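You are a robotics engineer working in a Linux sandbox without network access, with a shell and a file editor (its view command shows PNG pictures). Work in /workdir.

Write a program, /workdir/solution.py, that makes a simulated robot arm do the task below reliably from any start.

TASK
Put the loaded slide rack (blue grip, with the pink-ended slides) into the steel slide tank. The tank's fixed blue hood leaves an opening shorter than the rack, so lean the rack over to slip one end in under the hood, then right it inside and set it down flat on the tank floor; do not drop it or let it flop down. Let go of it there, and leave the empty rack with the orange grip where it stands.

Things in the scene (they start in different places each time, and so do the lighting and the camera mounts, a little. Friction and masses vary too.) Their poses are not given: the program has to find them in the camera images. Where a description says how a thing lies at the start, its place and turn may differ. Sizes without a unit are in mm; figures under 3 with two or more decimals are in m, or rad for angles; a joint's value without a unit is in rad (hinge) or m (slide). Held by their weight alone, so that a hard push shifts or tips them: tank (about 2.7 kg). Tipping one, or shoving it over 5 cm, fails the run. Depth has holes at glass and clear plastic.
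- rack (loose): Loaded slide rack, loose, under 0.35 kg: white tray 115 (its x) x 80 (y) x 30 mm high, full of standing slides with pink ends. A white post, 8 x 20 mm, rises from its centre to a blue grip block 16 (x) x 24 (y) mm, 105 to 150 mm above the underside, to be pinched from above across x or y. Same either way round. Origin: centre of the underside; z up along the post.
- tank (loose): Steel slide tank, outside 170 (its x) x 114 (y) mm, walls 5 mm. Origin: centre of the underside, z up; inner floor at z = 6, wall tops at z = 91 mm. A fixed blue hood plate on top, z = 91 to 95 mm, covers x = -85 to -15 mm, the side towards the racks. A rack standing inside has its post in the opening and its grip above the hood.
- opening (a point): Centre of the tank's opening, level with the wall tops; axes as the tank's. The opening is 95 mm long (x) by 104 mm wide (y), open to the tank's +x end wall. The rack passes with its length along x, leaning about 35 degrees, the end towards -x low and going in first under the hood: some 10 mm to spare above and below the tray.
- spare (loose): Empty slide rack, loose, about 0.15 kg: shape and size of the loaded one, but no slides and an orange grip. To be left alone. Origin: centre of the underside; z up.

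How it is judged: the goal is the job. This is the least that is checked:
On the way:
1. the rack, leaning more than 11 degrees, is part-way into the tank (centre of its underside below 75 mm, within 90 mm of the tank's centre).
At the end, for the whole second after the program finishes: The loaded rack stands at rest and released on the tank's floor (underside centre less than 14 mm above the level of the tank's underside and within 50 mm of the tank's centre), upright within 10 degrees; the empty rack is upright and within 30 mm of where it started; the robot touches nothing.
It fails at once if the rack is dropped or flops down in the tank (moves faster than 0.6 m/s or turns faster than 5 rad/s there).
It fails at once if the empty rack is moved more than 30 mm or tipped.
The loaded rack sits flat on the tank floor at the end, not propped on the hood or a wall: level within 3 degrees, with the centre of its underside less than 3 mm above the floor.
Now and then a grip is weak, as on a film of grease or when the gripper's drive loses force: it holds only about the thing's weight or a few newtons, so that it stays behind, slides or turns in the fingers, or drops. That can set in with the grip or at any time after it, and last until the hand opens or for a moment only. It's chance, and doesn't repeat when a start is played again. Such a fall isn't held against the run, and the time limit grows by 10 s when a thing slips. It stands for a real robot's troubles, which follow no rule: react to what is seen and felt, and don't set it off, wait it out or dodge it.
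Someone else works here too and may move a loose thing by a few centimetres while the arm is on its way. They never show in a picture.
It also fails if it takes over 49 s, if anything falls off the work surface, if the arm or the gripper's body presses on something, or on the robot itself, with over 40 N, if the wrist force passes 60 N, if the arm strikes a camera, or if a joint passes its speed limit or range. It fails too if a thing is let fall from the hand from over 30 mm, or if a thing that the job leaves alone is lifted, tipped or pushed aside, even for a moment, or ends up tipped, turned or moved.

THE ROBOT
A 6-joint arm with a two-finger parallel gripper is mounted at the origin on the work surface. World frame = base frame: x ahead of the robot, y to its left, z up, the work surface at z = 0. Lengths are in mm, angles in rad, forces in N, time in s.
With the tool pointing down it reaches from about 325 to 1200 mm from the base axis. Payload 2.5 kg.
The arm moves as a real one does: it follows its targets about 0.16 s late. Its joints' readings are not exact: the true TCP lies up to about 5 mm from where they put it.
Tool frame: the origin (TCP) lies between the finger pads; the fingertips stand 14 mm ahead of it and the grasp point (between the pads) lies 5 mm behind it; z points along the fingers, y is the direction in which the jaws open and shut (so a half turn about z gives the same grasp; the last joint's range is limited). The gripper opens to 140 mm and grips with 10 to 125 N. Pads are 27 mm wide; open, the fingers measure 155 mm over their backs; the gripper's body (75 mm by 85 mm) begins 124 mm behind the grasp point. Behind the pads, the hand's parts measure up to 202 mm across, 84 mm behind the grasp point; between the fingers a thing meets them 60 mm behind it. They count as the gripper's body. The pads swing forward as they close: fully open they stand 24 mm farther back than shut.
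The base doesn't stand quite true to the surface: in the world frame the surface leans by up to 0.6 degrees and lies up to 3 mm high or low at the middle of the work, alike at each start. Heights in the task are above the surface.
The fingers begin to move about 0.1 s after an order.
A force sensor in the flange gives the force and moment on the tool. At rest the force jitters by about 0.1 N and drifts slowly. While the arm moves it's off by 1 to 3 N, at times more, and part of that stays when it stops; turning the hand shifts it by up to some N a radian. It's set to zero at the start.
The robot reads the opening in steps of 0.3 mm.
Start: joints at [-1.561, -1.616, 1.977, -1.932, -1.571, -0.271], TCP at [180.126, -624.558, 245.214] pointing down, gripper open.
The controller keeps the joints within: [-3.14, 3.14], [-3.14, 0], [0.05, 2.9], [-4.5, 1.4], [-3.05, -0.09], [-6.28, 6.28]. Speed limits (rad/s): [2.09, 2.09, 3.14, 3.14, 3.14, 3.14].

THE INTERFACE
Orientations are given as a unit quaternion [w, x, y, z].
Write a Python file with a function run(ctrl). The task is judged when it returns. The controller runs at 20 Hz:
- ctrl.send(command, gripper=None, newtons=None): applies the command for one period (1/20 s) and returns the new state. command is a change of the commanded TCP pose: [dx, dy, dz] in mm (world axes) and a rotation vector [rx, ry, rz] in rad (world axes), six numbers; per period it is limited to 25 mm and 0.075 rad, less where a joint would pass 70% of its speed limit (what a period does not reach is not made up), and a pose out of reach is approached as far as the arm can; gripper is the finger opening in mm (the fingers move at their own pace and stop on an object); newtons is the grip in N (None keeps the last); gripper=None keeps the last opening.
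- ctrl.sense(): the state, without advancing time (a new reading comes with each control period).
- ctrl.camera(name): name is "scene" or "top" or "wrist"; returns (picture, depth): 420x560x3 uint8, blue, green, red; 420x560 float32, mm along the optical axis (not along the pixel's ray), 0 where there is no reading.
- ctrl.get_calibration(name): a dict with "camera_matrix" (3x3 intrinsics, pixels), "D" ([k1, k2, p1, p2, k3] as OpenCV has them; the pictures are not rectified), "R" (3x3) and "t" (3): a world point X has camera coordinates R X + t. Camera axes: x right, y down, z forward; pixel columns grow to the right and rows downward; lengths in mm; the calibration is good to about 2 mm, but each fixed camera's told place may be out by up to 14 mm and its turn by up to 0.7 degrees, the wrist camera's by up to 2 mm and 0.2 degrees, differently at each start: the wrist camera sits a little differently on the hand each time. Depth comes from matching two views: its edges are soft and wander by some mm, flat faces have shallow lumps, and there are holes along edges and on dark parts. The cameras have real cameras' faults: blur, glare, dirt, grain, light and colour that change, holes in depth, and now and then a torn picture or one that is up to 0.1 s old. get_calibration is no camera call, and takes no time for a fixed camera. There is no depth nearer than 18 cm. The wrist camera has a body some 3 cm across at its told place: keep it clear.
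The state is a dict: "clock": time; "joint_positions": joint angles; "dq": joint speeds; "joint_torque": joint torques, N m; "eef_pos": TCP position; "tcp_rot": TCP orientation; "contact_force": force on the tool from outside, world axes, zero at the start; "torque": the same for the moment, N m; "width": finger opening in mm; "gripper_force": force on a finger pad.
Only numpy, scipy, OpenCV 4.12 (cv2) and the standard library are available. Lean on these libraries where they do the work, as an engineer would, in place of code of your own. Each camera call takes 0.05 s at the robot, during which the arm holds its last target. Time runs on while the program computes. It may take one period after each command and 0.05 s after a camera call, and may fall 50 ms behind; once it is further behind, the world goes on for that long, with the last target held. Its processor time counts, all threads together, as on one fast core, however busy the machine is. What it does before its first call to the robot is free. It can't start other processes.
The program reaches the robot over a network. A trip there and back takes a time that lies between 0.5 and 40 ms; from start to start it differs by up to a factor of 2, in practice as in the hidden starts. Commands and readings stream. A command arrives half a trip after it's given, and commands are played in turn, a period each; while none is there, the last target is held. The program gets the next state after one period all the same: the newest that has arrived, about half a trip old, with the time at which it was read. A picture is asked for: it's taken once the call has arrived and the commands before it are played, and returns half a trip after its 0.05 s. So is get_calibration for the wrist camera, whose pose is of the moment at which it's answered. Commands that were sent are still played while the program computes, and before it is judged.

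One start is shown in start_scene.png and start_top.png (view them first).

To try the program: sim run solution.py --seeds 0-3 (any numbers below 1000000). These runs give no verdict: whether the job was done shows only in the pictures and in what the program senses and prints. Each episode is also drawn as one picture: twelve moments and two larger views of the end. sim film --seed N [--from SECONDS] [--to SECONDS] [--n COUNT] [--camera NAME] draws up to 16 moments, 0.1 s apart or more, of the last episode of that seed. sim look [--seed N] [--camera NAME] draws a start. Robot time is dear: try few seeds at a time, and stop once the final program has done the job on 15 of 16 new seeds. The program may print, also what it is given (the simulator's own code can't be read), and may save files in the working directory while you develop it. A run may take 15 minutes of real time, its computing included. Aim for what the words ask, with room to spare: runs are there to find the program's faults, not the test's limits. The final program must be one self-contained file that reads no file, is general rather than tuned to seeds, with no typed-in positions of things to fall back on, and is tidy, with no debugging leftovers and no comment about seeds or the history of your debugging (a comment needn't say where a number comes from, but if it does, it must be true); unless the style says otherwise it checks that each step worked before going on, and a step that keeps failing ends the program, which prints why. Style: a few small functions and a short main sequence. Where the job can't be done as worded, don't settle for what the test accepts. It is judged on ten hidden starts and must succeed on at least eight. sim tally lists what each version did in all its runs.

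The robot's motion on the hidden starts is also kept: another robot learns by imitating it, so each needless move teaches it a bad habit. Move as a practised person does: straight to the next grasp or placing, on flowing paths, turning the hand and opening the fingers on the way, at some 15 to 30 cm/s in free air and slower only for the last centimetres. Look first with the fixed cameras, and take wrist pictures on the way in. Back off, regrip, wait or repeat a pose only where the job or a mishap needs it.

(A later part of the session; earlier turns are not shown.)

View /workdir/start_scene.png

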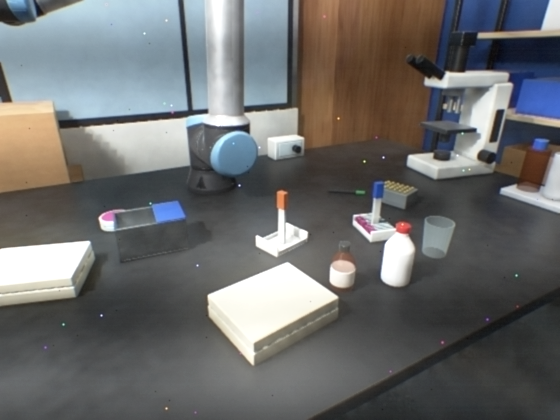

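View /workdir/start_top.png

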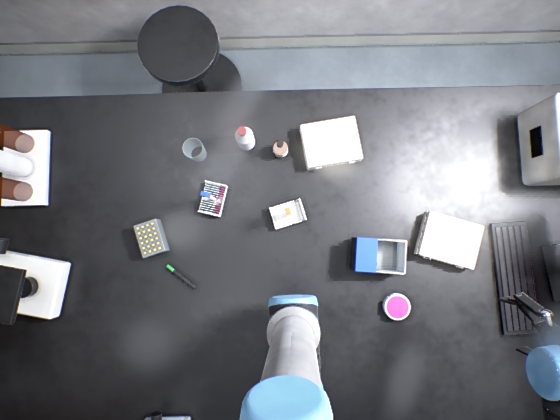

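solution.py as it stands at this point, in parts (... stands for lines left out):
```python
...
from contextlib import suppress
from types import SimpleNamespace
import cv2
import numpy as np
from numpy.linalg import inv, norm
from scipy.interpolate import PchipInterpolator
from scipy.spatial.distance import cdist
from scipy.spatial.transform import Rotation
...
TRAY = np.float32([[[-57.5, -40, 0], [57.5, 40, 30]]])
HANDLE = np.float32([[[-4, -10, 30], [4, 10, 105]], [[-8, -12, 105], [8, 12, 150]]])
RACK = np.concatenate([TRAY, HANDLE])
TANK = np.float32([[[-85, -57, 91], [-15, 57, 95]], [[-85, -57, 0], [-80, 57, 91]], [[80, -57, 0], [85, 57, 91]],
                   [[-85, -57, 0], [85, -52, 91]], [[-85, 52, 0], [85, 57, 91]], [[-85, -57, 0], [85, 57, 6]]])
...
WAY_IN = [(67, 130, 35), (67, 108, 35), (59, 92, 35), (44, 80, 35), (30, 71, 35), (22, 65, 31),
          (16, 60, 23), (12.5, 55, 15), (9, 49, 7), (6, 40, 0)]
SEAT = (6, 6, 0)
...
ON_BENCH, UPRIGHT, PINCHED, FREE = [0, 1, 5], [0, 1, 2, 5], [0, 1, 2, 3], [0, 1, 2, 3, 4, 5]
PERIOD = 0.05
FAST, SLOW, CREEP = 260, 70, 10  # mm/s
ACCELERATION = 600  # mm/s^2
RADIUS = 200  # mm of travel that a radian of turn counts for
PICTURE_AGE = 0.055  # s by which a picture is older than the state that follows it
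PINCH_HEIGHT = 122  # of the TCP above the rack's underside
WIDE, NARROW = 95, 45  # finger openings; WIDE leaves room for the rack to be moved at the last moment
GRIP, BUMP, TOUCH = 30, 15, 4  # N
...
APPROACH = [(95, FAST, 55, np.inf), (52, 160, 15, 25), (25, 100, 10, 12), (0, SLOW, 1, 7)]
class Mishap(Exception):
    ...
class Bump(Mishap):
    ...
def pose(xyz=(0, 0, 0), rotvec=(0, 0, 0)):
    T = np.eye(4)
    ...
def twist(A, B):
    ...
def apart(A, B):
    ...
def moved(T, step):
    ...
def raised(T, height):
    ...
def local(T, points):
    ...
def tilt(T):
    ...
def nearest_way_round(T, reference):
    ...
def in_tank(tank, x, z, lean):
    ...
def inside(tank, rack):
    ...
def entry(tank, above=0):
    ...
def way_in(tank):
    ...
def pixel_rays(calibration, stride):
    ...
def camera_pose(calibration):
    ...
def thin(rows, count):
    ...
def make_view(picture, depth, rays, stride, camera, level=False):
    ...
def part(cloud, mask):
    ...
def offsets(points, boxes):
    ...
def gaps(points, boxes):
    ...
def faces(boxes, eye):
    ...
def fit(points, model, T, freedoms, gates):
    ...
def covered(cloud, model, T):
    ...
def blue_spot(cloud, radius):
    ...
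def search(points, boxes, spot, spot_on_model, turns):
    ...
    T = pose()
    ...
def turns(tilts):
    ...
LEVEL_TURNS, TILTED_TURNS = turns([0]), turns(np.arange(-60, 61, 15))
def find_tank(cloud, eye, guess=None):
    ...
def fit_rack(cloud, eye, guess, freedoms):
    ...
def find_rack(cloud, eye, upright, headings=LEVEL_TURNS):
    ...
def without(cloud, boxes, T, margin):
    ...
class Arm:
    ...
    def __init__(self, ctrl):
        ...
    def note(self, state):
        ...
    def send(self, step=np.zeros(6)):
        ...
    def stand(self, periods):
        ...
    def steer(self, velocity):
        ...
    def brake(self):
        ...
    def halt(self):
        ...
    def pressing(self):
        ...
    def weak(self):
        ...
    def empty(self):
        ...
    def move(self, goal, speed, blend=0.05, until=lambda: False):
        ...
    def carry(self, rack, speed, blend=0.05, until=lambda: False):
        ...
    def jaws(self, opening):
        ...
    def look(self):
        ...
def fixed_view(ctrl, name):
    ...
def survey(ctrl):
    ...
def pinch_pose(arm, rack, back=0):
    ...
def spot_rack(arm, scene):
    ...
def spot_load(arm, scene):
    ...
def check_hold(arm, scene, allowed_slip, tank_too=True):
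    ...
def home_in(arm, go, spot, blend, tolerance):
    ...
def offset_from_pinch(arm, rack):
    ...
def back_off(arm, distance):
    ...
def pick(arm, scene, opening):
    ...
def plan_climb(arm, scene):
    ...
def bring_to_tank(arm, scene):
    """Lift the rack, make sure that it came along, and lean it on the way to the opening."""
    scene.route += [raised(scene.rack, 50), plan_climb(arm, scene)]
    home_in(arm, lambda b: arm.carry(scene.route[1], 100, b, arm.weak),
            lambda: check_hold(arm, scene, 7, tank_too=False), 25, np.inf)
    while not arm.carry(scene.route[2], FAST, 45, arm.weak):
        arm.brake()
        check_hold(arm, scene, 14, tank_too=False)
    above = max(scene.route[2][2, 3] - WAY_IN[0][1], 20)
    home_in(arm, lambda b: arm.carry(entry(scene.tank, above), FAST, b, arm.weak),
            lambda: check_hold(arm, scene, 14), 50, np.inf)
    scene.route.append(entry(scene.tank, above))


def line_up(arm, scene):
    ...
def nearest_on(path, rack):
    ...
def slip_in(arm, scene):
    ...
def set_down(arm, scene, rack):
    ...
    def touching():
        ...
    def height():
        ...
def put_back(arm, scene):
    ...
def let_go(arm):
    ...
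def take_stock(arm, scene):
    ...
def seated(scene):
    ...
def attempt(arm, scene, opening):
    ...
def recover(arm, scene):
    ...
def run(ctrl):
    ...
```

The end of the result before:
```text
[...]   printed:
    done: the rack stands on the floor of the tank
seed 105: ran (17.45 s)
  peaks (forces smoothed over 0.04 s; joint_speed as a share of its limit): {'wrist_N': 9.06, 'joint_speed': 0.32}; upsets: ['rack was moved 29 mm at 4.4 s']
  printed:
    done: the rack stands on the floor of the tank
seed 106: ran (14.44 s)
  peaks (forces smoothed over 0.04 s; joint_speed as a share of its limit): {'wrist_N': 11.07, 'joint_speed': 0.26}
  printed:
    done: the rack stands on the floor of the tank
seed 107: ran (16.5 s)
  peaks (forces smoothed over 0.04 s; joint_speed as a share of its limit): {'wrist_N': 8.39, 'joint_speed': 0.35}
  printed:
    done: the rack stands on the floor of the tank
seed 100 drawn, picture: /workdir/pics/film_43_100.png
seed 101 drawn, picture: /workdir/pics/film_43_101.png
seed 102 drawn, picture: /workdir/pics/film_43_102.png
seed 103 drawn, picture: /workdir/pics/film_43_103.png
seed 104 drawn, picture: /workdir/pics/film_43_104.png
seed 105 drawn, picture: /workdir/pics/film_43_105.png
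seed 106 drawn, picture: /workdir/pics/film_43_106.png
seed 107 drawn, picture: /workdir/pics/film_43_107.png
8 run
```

```bash
cd /workdir; python3 - <<'E'
s=open('solution.py').read()
def rep(a,b):
    global s
    assert s.count(a)==1,a
    s=s.replace(a,b)
rep("    scene.route += [raised(scene.rack, 50), plan_climb(arm, scene)]\n","    top = plan_climb(arm, scene)\n    scene.route.append(raised(scene.rack, 50))\n")
rep("arm.carry(scene.route[2], FAST, 45, arm.weak)","arm.carry(top, FAST, 45, arm.weak)")
rep("    above = max(scene.route[2][2, 3] - WAY_IN[0][1], 20)\n","    scene.route.append(top)\n    above = max(top[2, 3] - WAY_IN[0][1], 20)\n")
open('solution.py','w').write(s)
E
sed -n '1,/the steps/p' solution.py; sim run solution.py --seeds 200-207 | grep -v drawn
```

```text
"""Lean the loaded slide rack in under the tank's hood and stand it on the tank's floor.

Poses are 4x4 matrices in mm. Things are found by fitting box models to depth pictures. The
grip block is pinched across the rack's length, so that the pads, not friction, carry the lean.
"""
from contextlib import suppress
from types import SimpleNamespace

import cv2
import numpy as np
from numpy.linalg import inv, norm
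from scipy.interpolate import PchipInterpolator
from scipy.spatial.distance import cdist
from scipy.spatial.transform import Rotation

# Boxes (low corner, high corner) in each thing's own frame.
TRAY = np.float32([[[-57.5, -40, 0], [57.5, 40, 30]]])
HANDLE = np.float32([[[-4, -10, 30], [4, 10, 105]], [[-8, -12, 105], [8, 12, 150]]])
RACK = np.concatenate([TRAY, HANDLE])
TANK = np.float32([[[-85, -57, 91], [-15, 57, 95]], [[-85, -57, 0], [-80, 57, 91]], [[80, -57, 0], [85, 57, 91]],
                   [[-85, -57, 0], [85, -52, 91]], [[-85, 52, 0], [85, 57, 91]], [[-85, -57, 0], [85, 57, 6]]])
# The rack's way in, as (x, z, lean in degrees) in the tank's frame: about 10 mm clear of hood and walls.
WAY_IN = [(67, 130, 35), (67, 108, 35), (59, 92, 35), (44, 80, 35), (30, 71, 35), (22, 65, 31),
          (16, 60, 23), (12.5, 55, 15), (9, 49, 7), (6, 40, 0)]
SEAT = (6, 6, 0)
# Which of x, y, z, roll, pitch and yaw a fit may change.
ON_BENCH, UPRIGHT, PINCHED, FREE = [0, 1, 5], [0, 1, 2, 5], [0, 1, 2, 3], [0, 1, 2, 3, 4, 5]

PERIOD = 0.05
FAST, SLOW, CREEP = 260, 70, 10  # mm/s
ACCELERATION = 600  # mm/s^2
RADIUS = 200  # mm of travel that a radian of turn counts for
PICTURE_AGE = 0.055  # s by which a picture is older than the state that follows it
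PINCH_HEIGHT = 122  # of the TCP above the rack's underside
WIDE, NARROW = 95, 45  # finger openings; WIDE leaves room for the rack to be moved at the last moment
GRIP, BUMP, TOUCH = 30, 15, 4  # N
# Where the hand looks on its way down: (mm short of the pinch, speed, blend, change that calls for a second look).
APPROACH = [(95, FAST, 55, np.inf), (52, 160, 15, 25), (25, 100, 10, 12), (0, SLOW, 1, 7)]


class Mishap(Exception):
    """A step did not work."""


class Bump(Mishap):
    """The hand or its load pressed on something."""


# ---------------------------------------------------------------- geometry

def pose(xyz=(0, 0, 0), rotvec=(0, 0, 0)):
    T = np.eye(4)
    T[:3, :3], T[:3, 3] = cv2.Rodrigues(np.array(rotvec, float))[0], xyz
    return T


def twist(A, B):
    """The move from pose A to pose B in world axes, with the turn counted in mm."""
    return np.r_[B[:3, 3] - A[:3, 3], RADIUS * Rotation.from_matrix(B[:3, :3] @ A[:3, :3].T).as_rotvec()]


def apart(A, B):
    """About how far a rack's corners move from pose A to pose B."""
    return norm(twist(A, B) * [1, 1, 1, 0.4, 0.4, 0.4])


def moved(T, step):
    result = pose(rotvec=step[3:] / RADIUS) @ T
    result[:3, 3] = T[:3, 3] + step[:3]
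    return result


def raised(T, height):
    return pose((0, 0, height)) @ T


def local(T, points):
    return (points - np.float32(T[:3, 3])) @ np.float32(T[:3, :3])


def tilt(T):
    return np.degrees(np.arccos(np.clip(T[2, 2], -1, 1)))


def nearest_way_round(T, reference):
    """Pose T or its half turn about z, whichever is turned less from the reference."""
    return min(T, T @ pose(rotvec=(0, 0, np.pi)), key=lambda option: norm(twist(reference, option)[3:]))


def in_tank(tank, x, z, lean):
    return tank @ pose((x, 0, z), (0, -np.radians(lean), 0))


def inside(tank, rack):
    x, y, z = local(tank, rack[:3, 3])
    return abs(x) < 80 and abs(y) < 45 and z < 88


def entry(tank, above=0):
    return raised(in_tank(tank, *WAY_IN[0]), above)


def way_in(tank):
    curve = PchipInterpolator(np.linspace(0, 1, len(WAY_IN)), WAY_IN)
    return [in_tank(tank, *point) for point in curve(np.linspace(0, 1, 150))]


# ---------------------------------------------------------------- seeing

def pixel_rays(calibration, stride):
    v, u = np.mgrid[0:420:stride, 0:560:stride].astype(np.float32)
    xy = cv2.undistortPoints(np.dstack([u, v]).reshape(-1, 1, 2), calibration['camera_matrix'], calibration['D'])
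    return np.insert(xy[:, 0], 2, 1, axis=1)


def camera_pose(calibration):
    return inv(np.block([[calibration['R'], calibration['t'][:, None]], [0, 0, 0, 1]]))


def thin(rows, count):
    return rows[np.linspace(0, len(rows) - 1, min(count, len(rows))).astype(int)]


def make_view(picture, depth, rays, stride, camera, level=False):
    """The cloud of what stands on the bench (points, heights, blueness, area per point) and the eye's place."""
    z = depth[::stride, ::stride].ravel()
    points = local(inv(camera), rays * z[:, None])
    on_bench = (z > 0) & (points[:, 0] > 300) & (points[:, 0] < 900) & (abs(points[:, 1]) < 600)
    sample, plane = thin(np.compress(on_bench, points, axis=0), 1500), np.zeros(3)
    for band in (25, 10, 5):
        flat = sample[abs(sample[:, 2] - sample[:, :2] @ plane[:2] - plane[2]) < band]
        plane = np.linalg.lstsq(np.c_[flat[:, :2], np.ones(len(flat))], flat[:, 2], rcond=None)[0]
    height = points[:, 2] - points[:, :2] @ plane[:2] - plane[2]
    if level:
        points[:, 2] = height
    keep = np.flatnonzero(on_bench & (height > 9) & (height < 330))
    blue, _, red = picture[::stride, ::stride].reshape(-1, 3)[keep].T.astype(float)
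    return dict(points=points[keep], height=height[keep], blueness=(blue - red) / (blue + red + 40),
                area=(z[keep] * (rays[1, 0] - rays[0, 0])) ** 2), camera[:3, 3]


def part(cloud, mask):
    return {name: values[mask] for name, values in cloud.items()}


def offsets(points, boxes):
    """The vector to each point from each box: axis x box x point."""
    p = np.ascontiguousarray(points.T)[:, None]
    return p - np.minimum(np.maximum(p, boxes[:, 0].T[..., None]), boxes[:, 1].T[..., None])


def gaps(points, boxes):
    return np.sqrt((offsets(points, boxes) ** 2).sum(0).min(0))


def faces(boxes, eye):
    """The faces of the boxes that are turned to the eye, as flat boxes."""
    seen = []
    for box in boxes:
        for axis in np.flatnonzero((eye < box[0]) | (eye > box[1])):
            seen.append(box.copy())
            seen[-1][:, axis] = box[int(eye[axis] > box[1, axis]), axis]
    return np.array(seen)


def fit(points, model, T, freedoms, gates):
    """Refine pose T by robust point-to-plane ICP on the points within each gate in turn."""
    points = thin(points, 2500)
    for gate in gates:
        near = thin(points[gaps(local(T, points), model) < gate], 700)
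        for _ in range(6):
            p = local(T, near)
            out = offsets(p, model)
            out = out[:, (out ** 2).sum(0).argmin(0), np.arange(len(p))].T
            gap = norm(out, axis=1)
            normal = out / (gap[:, None] + 1e-6)
            jacobian = np.c_[normal, np.cross(p, normal) / 60][:, freedoms]
            weighted = jacobian.T / np.hypot(1, 4 * gap / gate)
            step = np.zeros(6)
            step[freedoms] = np.linalg.solve(weighted @ jacobian + np.eye(len(freedoms)), weighted @ gap)
            T = T @ pose(step[:3], step[3:] / 60)
    return T


def covered(cloud, model, T):
    """The area in mm^2 that is seen on the model, less what is seen just beside it."""
    gap = gaps(local(T, cloud['points']), model)
    return cloud['area'][gap < 5].sum() - cloud['area'][(gap > 5) & (gap < 12)].sum()


def blue_spot(cloud, radius):
    """The centre of the bluest patch of this radius."""
    bluest = thin(np.flatnonzero(cloud['blueness'] > max(0.04, cloud['blueness'].max(initial=0) / 3)), 300)
    if len(bluest) < 4:
        return None
    points = cloud['points'][bluest]
    neighbours = cdist(points, points) < radius
    return points[neighbours[(neighbours @ cloud['blueness'][bluest]).argmax()]].mean(0)


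def search(points, boxes, spot, spot_on_model, turns):
    """Of the poses that put the model's blue part on the spot, the one that meets most points."""
    points = np.float32(thin(points[norm(points - spot, axis=1) < 165], 200) - spot)
    tried = points @ turns + np.float32(spot_on_model)
    gap = gaps(tried.reshape(-1, 3), boxes).reshape(len(turns), -1)
    T = pose()
    T[:3, :3] = turns[np.exp(-gap / 6).sum(1).argmax()]
    T[:3, 3] = spot - T[:3, :3] @ spot_on_model
    return T


def turns(tilts):
    """Orientations at every heading, with each of these tilts in degrees about the thing's y and x."""
    grid = np.meshgrid(np.arange(0, 360 if len(tilts) == 1 else 180, 12), tilts, tilts)
    return np.float32(Rotation.from_euler('ZYX', np.stack(grid, -1).reshape(-1, 3), degrees=True).as_matrix())


LEVEL_TURNS, TILTED_TURNS = turns([0]), turns(np.arange(-60, 61, 15))


def find_tank(cloud, eye, guess=None):
    """The tank's pose, or None."""
    if guess is None:
        spot = blue_spot(part(cloud, abs(cloud['height'] - 95) < 8), 67)
        if spot is None:
            return None
        guess = search(cloud['points'][cloud['height'] > 62], TANK, spot, (-50, 0, 95), LEVEL_TURNS)
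    cloud = part(cloud, (norm(cloud['points'][:, :2] - guess[:2, 3], axis=1) < 160) & (cloud['height'] < 110))
    model = faces(TANK, local(guess, eye))
    tank = fit(cloud['points'][cloud['height'] > 62], model, guess, UPRIGHT, (60, 20))
    tank = fit(cloud['points'], faces(TANK, local(tank, eye)), tank, UPRIGHT, (6,))
    return tank if covered(cloud, TANK, tank) > 4000 else None


def fit_rack(cloud, eye, guess, freedoms):
    """The rack's pose near the guess, or None."""
    cloud = part(cloud, gaps(local(guess, cloud['points']), RACK) < 40)
    model = np.concatenate([TRAY, faces(HANDLE, local(guess, eye))])
    rack = fit(cloud['points'], model, guess, freedoms, (30, 10, 5))
    blue = part(cloud, cloud['blueness'] > 0.05)
    plausible = covered(cloud, TRAY, rack) > 1800 and covered(blue, HANDLE, rack) > 60 and tilt(rack) < 55
    return rack if plausible else None


def find_rack(cloud, eye, upright, headings=LEVEL_TURNS):
    """The loaded rack's pose, found by its blue grip, or None."""
    spot = blue_spot(part(cloud, abs(cloud['height'] - 138) < 24) if upright else cloud, 28)
    if spot is None:
        return None
    guess = search(cloud['points'], RACK, spot, (0, 0, 140), headings if upright else TILTED_TURNS)
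    if upright:
        guess[2, 3] = np.median(cloud['points'][:, 2] - cloud['height'])
    return fit_rack(cloud, eye, guess, ON_BENCH if upright else FREE)


def without(cloud, boxes, T, margin):
    return part(cloud, gaps(local(T, cloud['points']), boxes) > margin)


# ---------------------------------------------------------------- the arm

class Arm:
    """Smooth moves that watch the wrist force and the grip, and wrist pictures on the move."""

    def __init__(self, ctrl):
        self.ctrl, self.history = ctrl, []
        self.note(ctrl.sense())
        self.target, self.velocity = self.tcp, np.zeros(6)
        self.opening = self.state['width']
        self.held = None  # the rack's pose in the tool frame while it is in the hand
        self.usual_force = self.state['contact_force']
        calibration = ctrl.get_calibration('wrist')
        self.mount, self.rays = inv(self.tcp) @ camera_pose(calibration), pixel_rays(calibration, 2)

    def note(self, state):
        self.state = state
        self.tcp = pose(state['eef_pos'], Rotation.from_quat(np.roll(state['tcp_rot'], -1)).as_rotvec())
        self.history = self.history[-5:] + [(state['clock'], self.tcp)]

    def send(self, step=np.zeros(6)):
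        self.target = moved(self.target, step)
        self.note(self.ctrl.send(np.r_[step[:3], step[3:] / RADIUS], self.opening, GRIP))

    def stand(self, periods):
        self.velocity = np.zeros(6)
        for _ in range(periods):
            self.send()

    def steer(self, velocity):
        change = velocity - self.velocity
        self.velocity = self.velocity + change * min(1, ACCELERATION * PERIOD / max(norm(change), 1e-6))
        self.send(self.velocity * PERIOD)

    def brake(self):
        while norm(self.velocity) > 1:
            self.steer(np.zeros(6))
        self.stand(3)

    def halt(self):
        """Stop where the arm is, rather than where its target has got to."""
        back = twist(self.target, self.tcp)
        self.velocity = np.zeros(6)
        self.send(back * min(1, 14 / max(norm(back), 1e-6)))

    def pressing(self):
        return self.state['contact_force'] - self.usual_force

    def weak(self):
        return self.state['gripper_force'] < 0.7 * GRIP

    def empty(self):
        return self.state['width'] < 8

    def move(self, goal, speed, blend=0.05, until=lambda: False):
        """Head for the goal and return True, still moving, within blend of it; False if until() comes first."""
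        while norm(error := twist(self.target, goal)) > blend:
            if until():
                return False
            pace = min(speed, np.sqrt(1.3 * ACCELERATION * norm(error)), norm(error) / PERIOD)
            self.steer(error / norm(error) * pace)
            if norm(self.pressing()) > BUMP:
                self.halt()
                self.stand(5)
                self.usual_force = self.state['contact_force']
                raise Bump('pressed on something')
            self.usual_force = self.usual_force + 0.05 * self.pressing()
            if self.held is not None and self.empty():
                self.brake()
                raise Mishap('the rack slipped out of the hand')
        return True

    def carry(self, rack, speed, blend=0.05, until=lambda: False):
        """Move so that the held rack comes to this pose."""
        return self.move(nearest_way_round(rack, self.target @ self.held) @ inv(self.held), speed, blend, until)

    def jaws(self, opening):
        """Stand still until the fingers have reached this opening or rest on something."""
        self.opening, widths = opening, []
        while len(widths) < 40 and abs(self.state['width'] - opening) > 8:
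            self.stand(1)
            widths.append(self.state['width'])
            if len(widths) > 5 and np.ptp(widths[-3:]) < 0.5:
                break
        self.usual_force = self.state['contact_force']

    def look(self):
        """The wrist camera's cloud without the fingers, its place, and the TCP's pose at that moment."""
        picture, depth = self.ctrl.camera('wrist')
        self.note(self.ctrl.sense())
        moment = self.state['clock'] - PICTURE_AGE
        steps = np.array([twist(self.tcp, T) for _, T in self.history])
        tcp = moved(self.tcp, np.array([np.interp(moment, [t for t, _ in self.history], s) for s in steps.T]))
        on_edge = cv2.morphologyEx(depth, cv2.MORPH_GRADIENT, np.ones((3, 3))) > 0.1 * depth
        cloud, eye = make_view(picture, np.where(on_edge, 0, depth), self.rays, 2, tcp @ self.mount)
        x, y, z = local(tcp, cloud['points']).T
        finger = (abs(x) < 25) & (z < 20) & (abs(y) > max(self.state['width'] / 2 - 2, 0))
        return part(cloud, ~finger), eye, tcp


# ---------------------------------------------------------------- the steps
seed 200: ran (14.63 s)
  peaks (forces smoothed over 0.04 s; joint_speed as a share of its limit): {'wrist_N': 7.84, 'joint_speed': 0.34}
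  printed:
    done: the rack stands on the floor of the tank
seed 201: ran (14.65 s)
  peaks (forces smoothed over 0.04 s; joint_speed as a share of its limit): {'wrist_N': 12.48, 'joint_speed': 0.32}
  printed:
    done: the rack stands on the floor of the tank
seed 202: ran (16.37 s)
  peaks (forces smoothed over 0.04 s; joint_speed as a share of its limit): {'wrist_N': 7.21, 'joint_speed': 0.32}
  printed:
    done: the rack stands on the floor of the tank
seed 203: ran (15.38 s)
  peaks (forces smoothed over 0.04 s; joint_speed as a share of its limit): {'wrist_N': 9.38, 'joint_speed': 0.33}; upsets: ['rack was moved 23 mm at 3.9 s']
  printed:
    done: the rack stands on the floor of the tank
seed 204: ran (13.52 s)
  peaks (forces smoothed over 0.04 s; joint_speed as a share of its limit): {'wrist_N': 9.84, 'joint_speed': 0.29}
  printed:
    done: the rack stands on the floor of the tank
seed 205: ran (16.61 s)
  peaks (forces smoothed over 0.04 s; joint_speed as a share of its limit): {'wrist_N': 8.72, 'joint_speed': 0.3}; upsets: ['rack was moved 21 mm at 2.8 s']
  printed:
    5.3 s: the rack is slipping in the fingers
    done: the rack stands on the floor of the tank
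seed 206: ran (16.55 s)
  peaks (forces smoothed over 0.04 s; joint_speed as a share of its limit): {'wrist_N': 9.54, 'joint_speed': 0.32}; upsets: ['rack was moved 22 mm at 4.1 s']
  printed:
    done: the rack stands on the floor of the tank
seed 207: ran (16.17 s)
  peaks (forces smoothed over 0.04 s; joint_speed as a share of its limit): {'wrist_N': 10.99, 'joint_speed': 0.37}; upsets: ['rack was moved 16 mm at 3.4 s']
  printed:
    done: the rack stands on the floor of the tank
8 run
```

```bash
cd /workdir; sim run solution.py --seeds 208-215 | grep -v drawn; cat > m.py <<'E'
import cv2,glob,numpy as np
T=[]
for s in range(200,216):
    f=glob.glob(f'pics/film_*_{s}.png')[0];im=cv2.imread(f)
    t=np.hstack([im[740:1060,130:470],cv2.resize(im[510:630,920:1140],None,fx=1.6,fy=1.6).tolist() and cv2.copyMakeBorder(cv2.resize(im[510:640,930:1150],(330,195)),60,65,0,0,0)]);cv2.putText(t,str(s),(345,30),0,.8,(0,255,255),2);T.append(t)
T+=[T[0]*0]*2
cv2.imwrite('a.png',np.vstack([np.hstack(T[i:i+3]) for i in range(0,18,3)]))
E
python3 m.py; sim tally
```

View /workdir/a.png

```text
seed 208: ran (15.41 s)
  peaks (forces smoothed over 0.04 s; joint_speed as a share of its limit): {'wrist_N': 7.02, 'joint_speed': 0.3}
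  printed:
    done: the rack stands on the floor of the tank
seed 209: ran (15.86 s)
  peaks (forces smoothed over 0.04 s; joint_speed as a share of its limit): {'wrist_N': 14.81, 'joint_speed': 0.41}
  printed:
    done: the rack stands on the floor of the tank
seed 210: ran (16.33 s)
  peaks (forces smoothed over 0.04 s; joint_speed as a share of its limit): {'wrist_N': 7.36, 'joint_speed': 0.26}; upsets: ['rack was moved 23 mm at 3.9 s']
  printed:
    done: the rack stands on the floor of the tank
seed 211: ran (15.69 s)
  peaks (forces smoothed over 0.04 s; joint_speed as a share of its limit): {'wrist_N': 9.58, 'joint_speed': 0.29}; upsets: ['rack was moved 22 mm at 4.0 s']
  printed:
    done: the rack stands on the floor of the tank
seed 212: ran (16.82 s)
  peaks (forces smoothed over 0.04 s; joint_speed as a share of its limit): {'wrist_N': 8.38, 'joint_speed': 0.35}
  printed:
    done: the rack stands on the floor of the tank
seed 213: ran (14.45 s)
  peaks (forces smoothed over 0.04 s; joint_speed as a share of its limit): {'wrist_N': 8.32, 'joint_speed': 0.28}
  printed:
    done: the rack stands on the floor of the tank
seed 214: ran (16.19 s)
  peaks (forces smoothed over 0.04 s; joint_speed as a share of its limit): {'wrist_N': 11.1, 'joint_speed': 0.33}; upsets: ['rack was moved 24 mm at 3.7 s']
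  printed:
    done: the rack stands on the floor of the tank
seed 215: ran (14.86 s)
  peaks (forces smoothed over 0.04 s; joint_speed as a share of its limit): {'wrist_N': 9.77, 'joint_speed': 0.32}; upsets: ['rack was moved 25 mm at 3.1 s']
  printed:
    done: the rack stands on the floor of the tank
8 run
version 1, probe.py: 8 runs, on seeds 0-7; peak wrist force 0 N, highest fall 0 mm, largest shift of a thing to be left alone 0 mm
version 2, probe2.py: 4 runs, on seeds 0-3; peak wrist force 9 N, highest fall 0 mm, largest shift of a thing to be left alone 0 mm
version 3, harness.py: 4 runs, on seeds 0-3; peak wrist force 41 N, highest fall 0 mm, largest shift of a thing to be left alone 0 mm
version 4, harness.py: 9 runs, on seeds 4-9; peak wrist force 62 N, highest fall 40 mm, largest shift of a thing to be left alone 0 mm
version 5, harness.py: 10 runs, on seeds 4-7,10-14; peak wrist force 15 N, highest fall 107 mm, largest shift of a thing to be left alone 0 mm
version 6, solution.py: 8 runs, on seeds 100-107; peak wrist force 11 N, highest fall 0 mm, largest shift of a thing to be left alone 0 mm
version 7, solution.py as it stands: 16 runs, on seeds 200-215; peak wrist force 15 N, highest fall 0 mm, largest shift of a thing to be left alone 0 mm
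```

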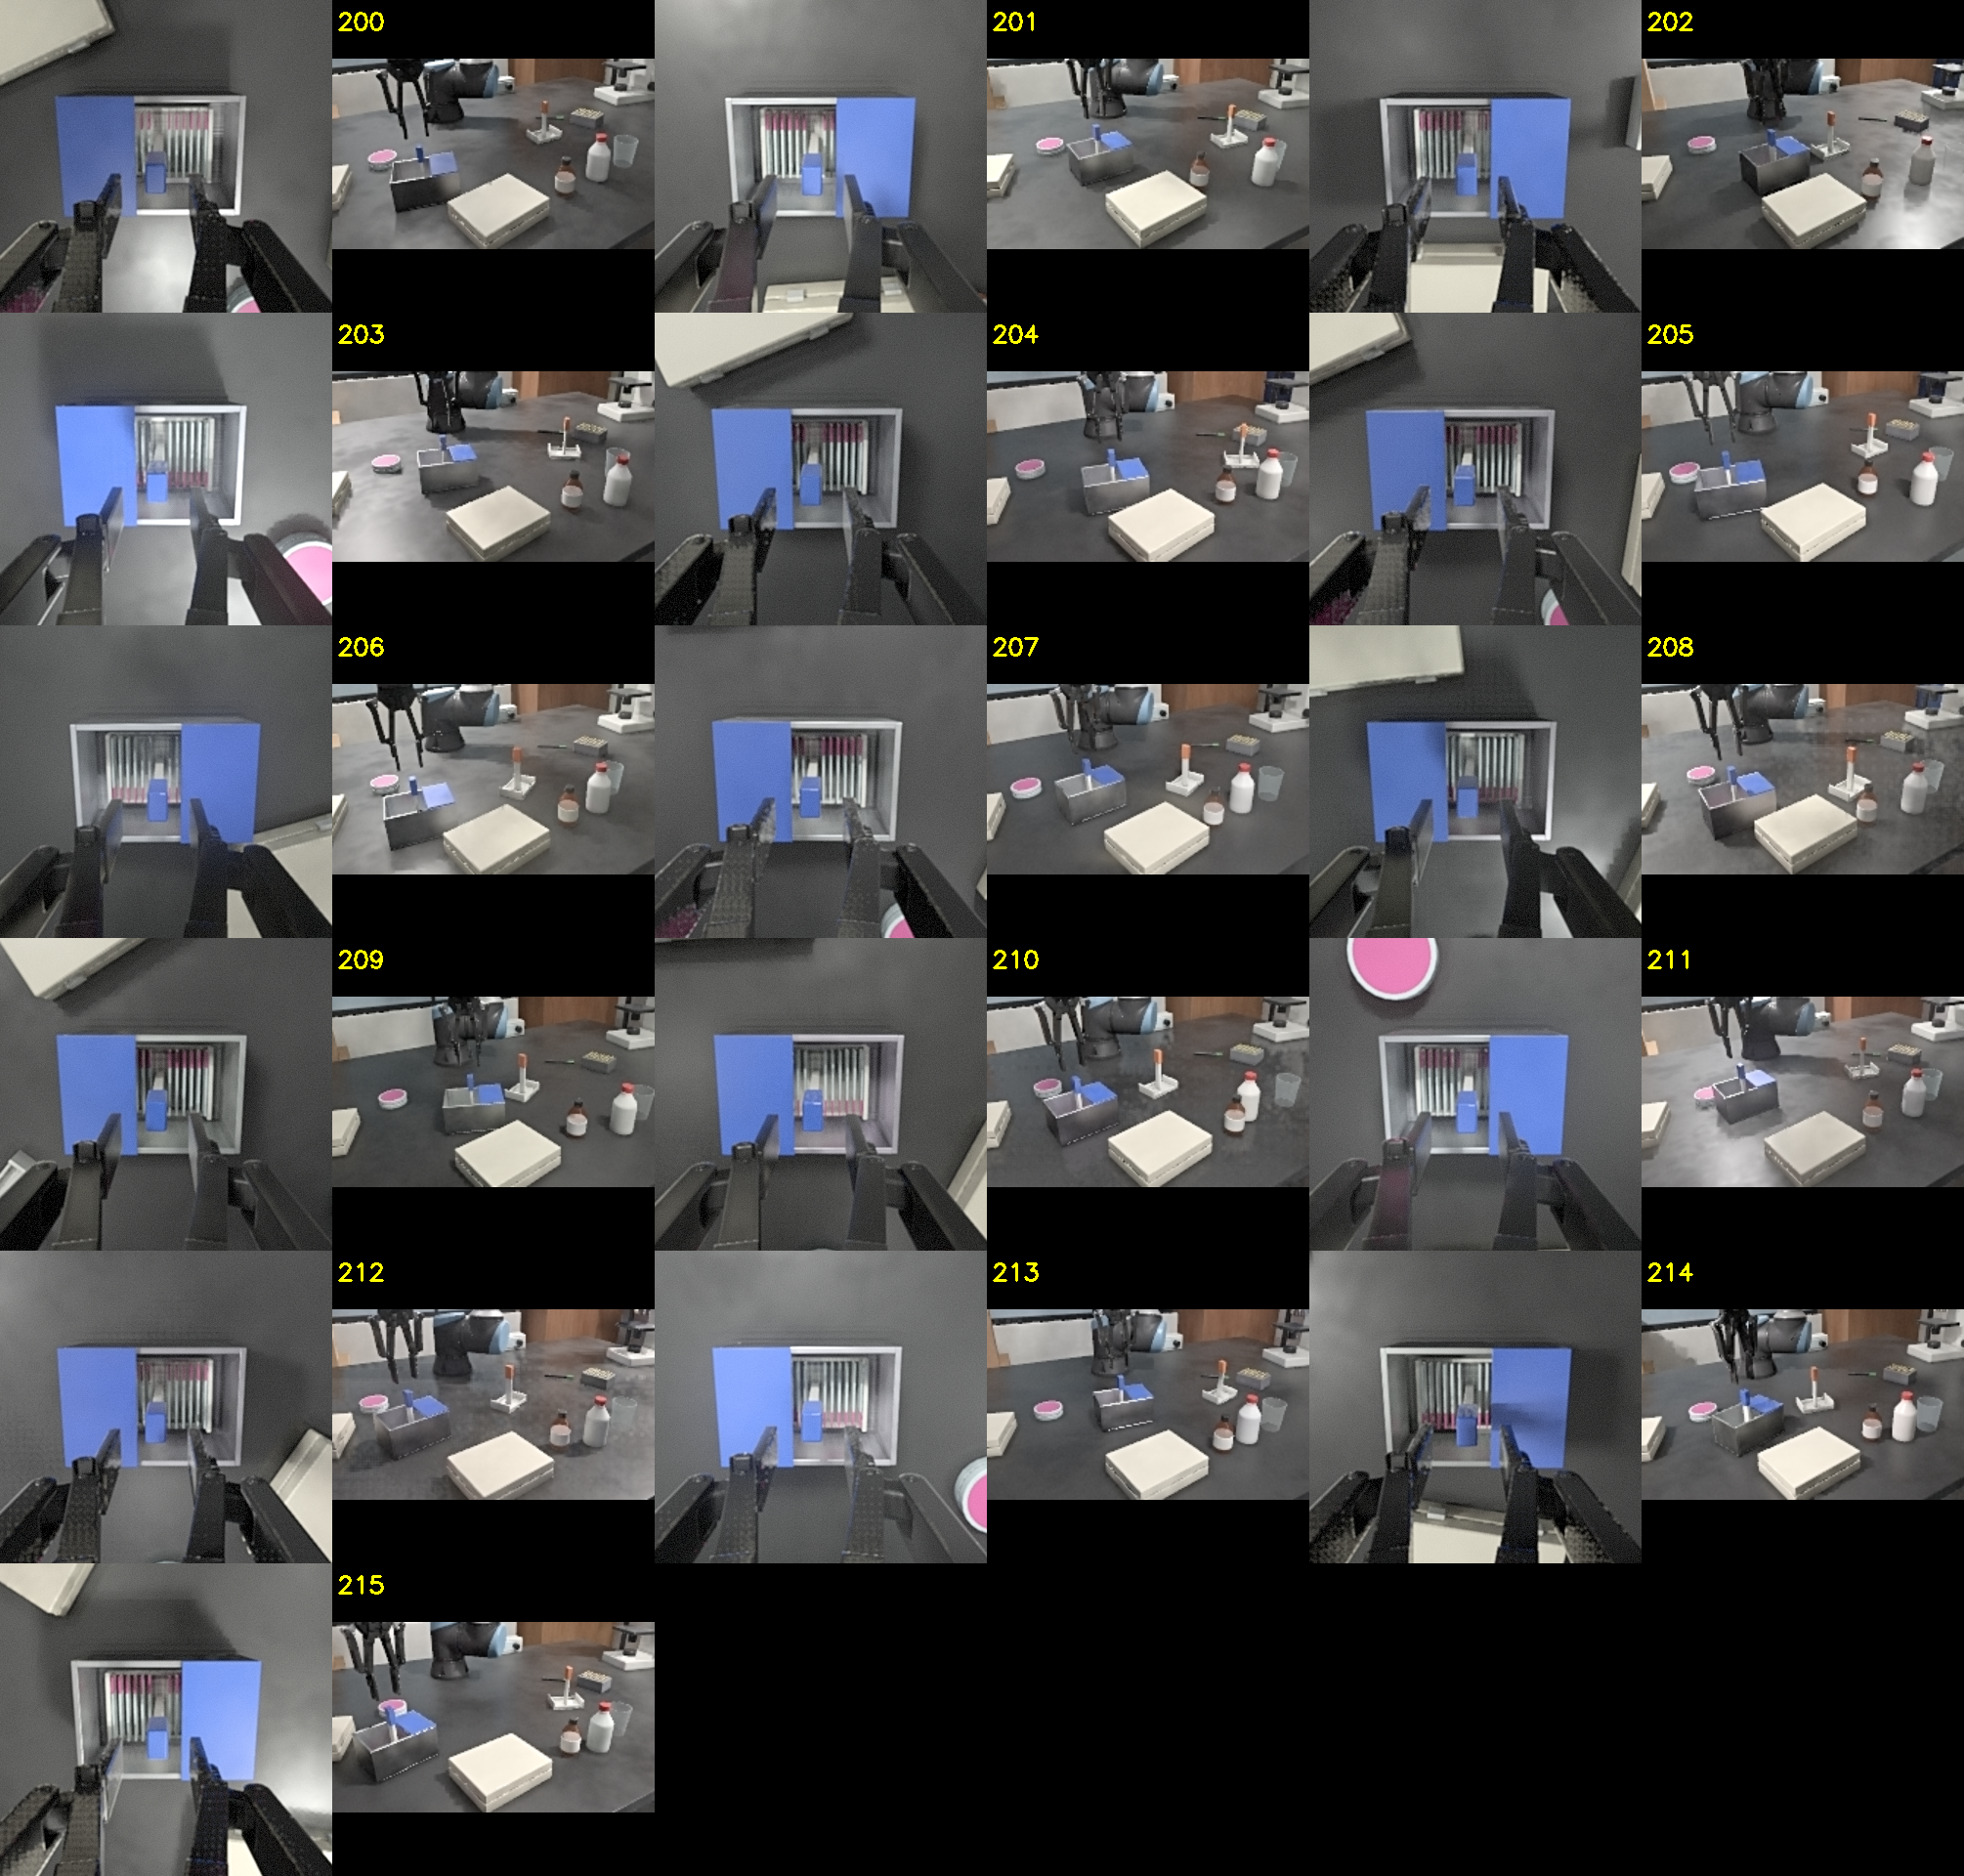

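```bash
cd /workdir; mkdir -p dev; mv probe*.py v*.py t[0-9].py co.py cs.py perc.py an.py rp.py m.py harness.py a.png b.png c.png data dev/; rm -rf __pycache__; ls; grep -n -i -E "seed|open\(|pickle" solution.py; sim tally | tail -1
```

```text
dev
pics
solution.py
start_scene.png
start_top.png
version 7, solution.py as it stands: 16 runs, on seeds 200-215; peak wrist force 15 N, highest fall 0 mm, largest shift of a thing to be left alone 0 mm
```

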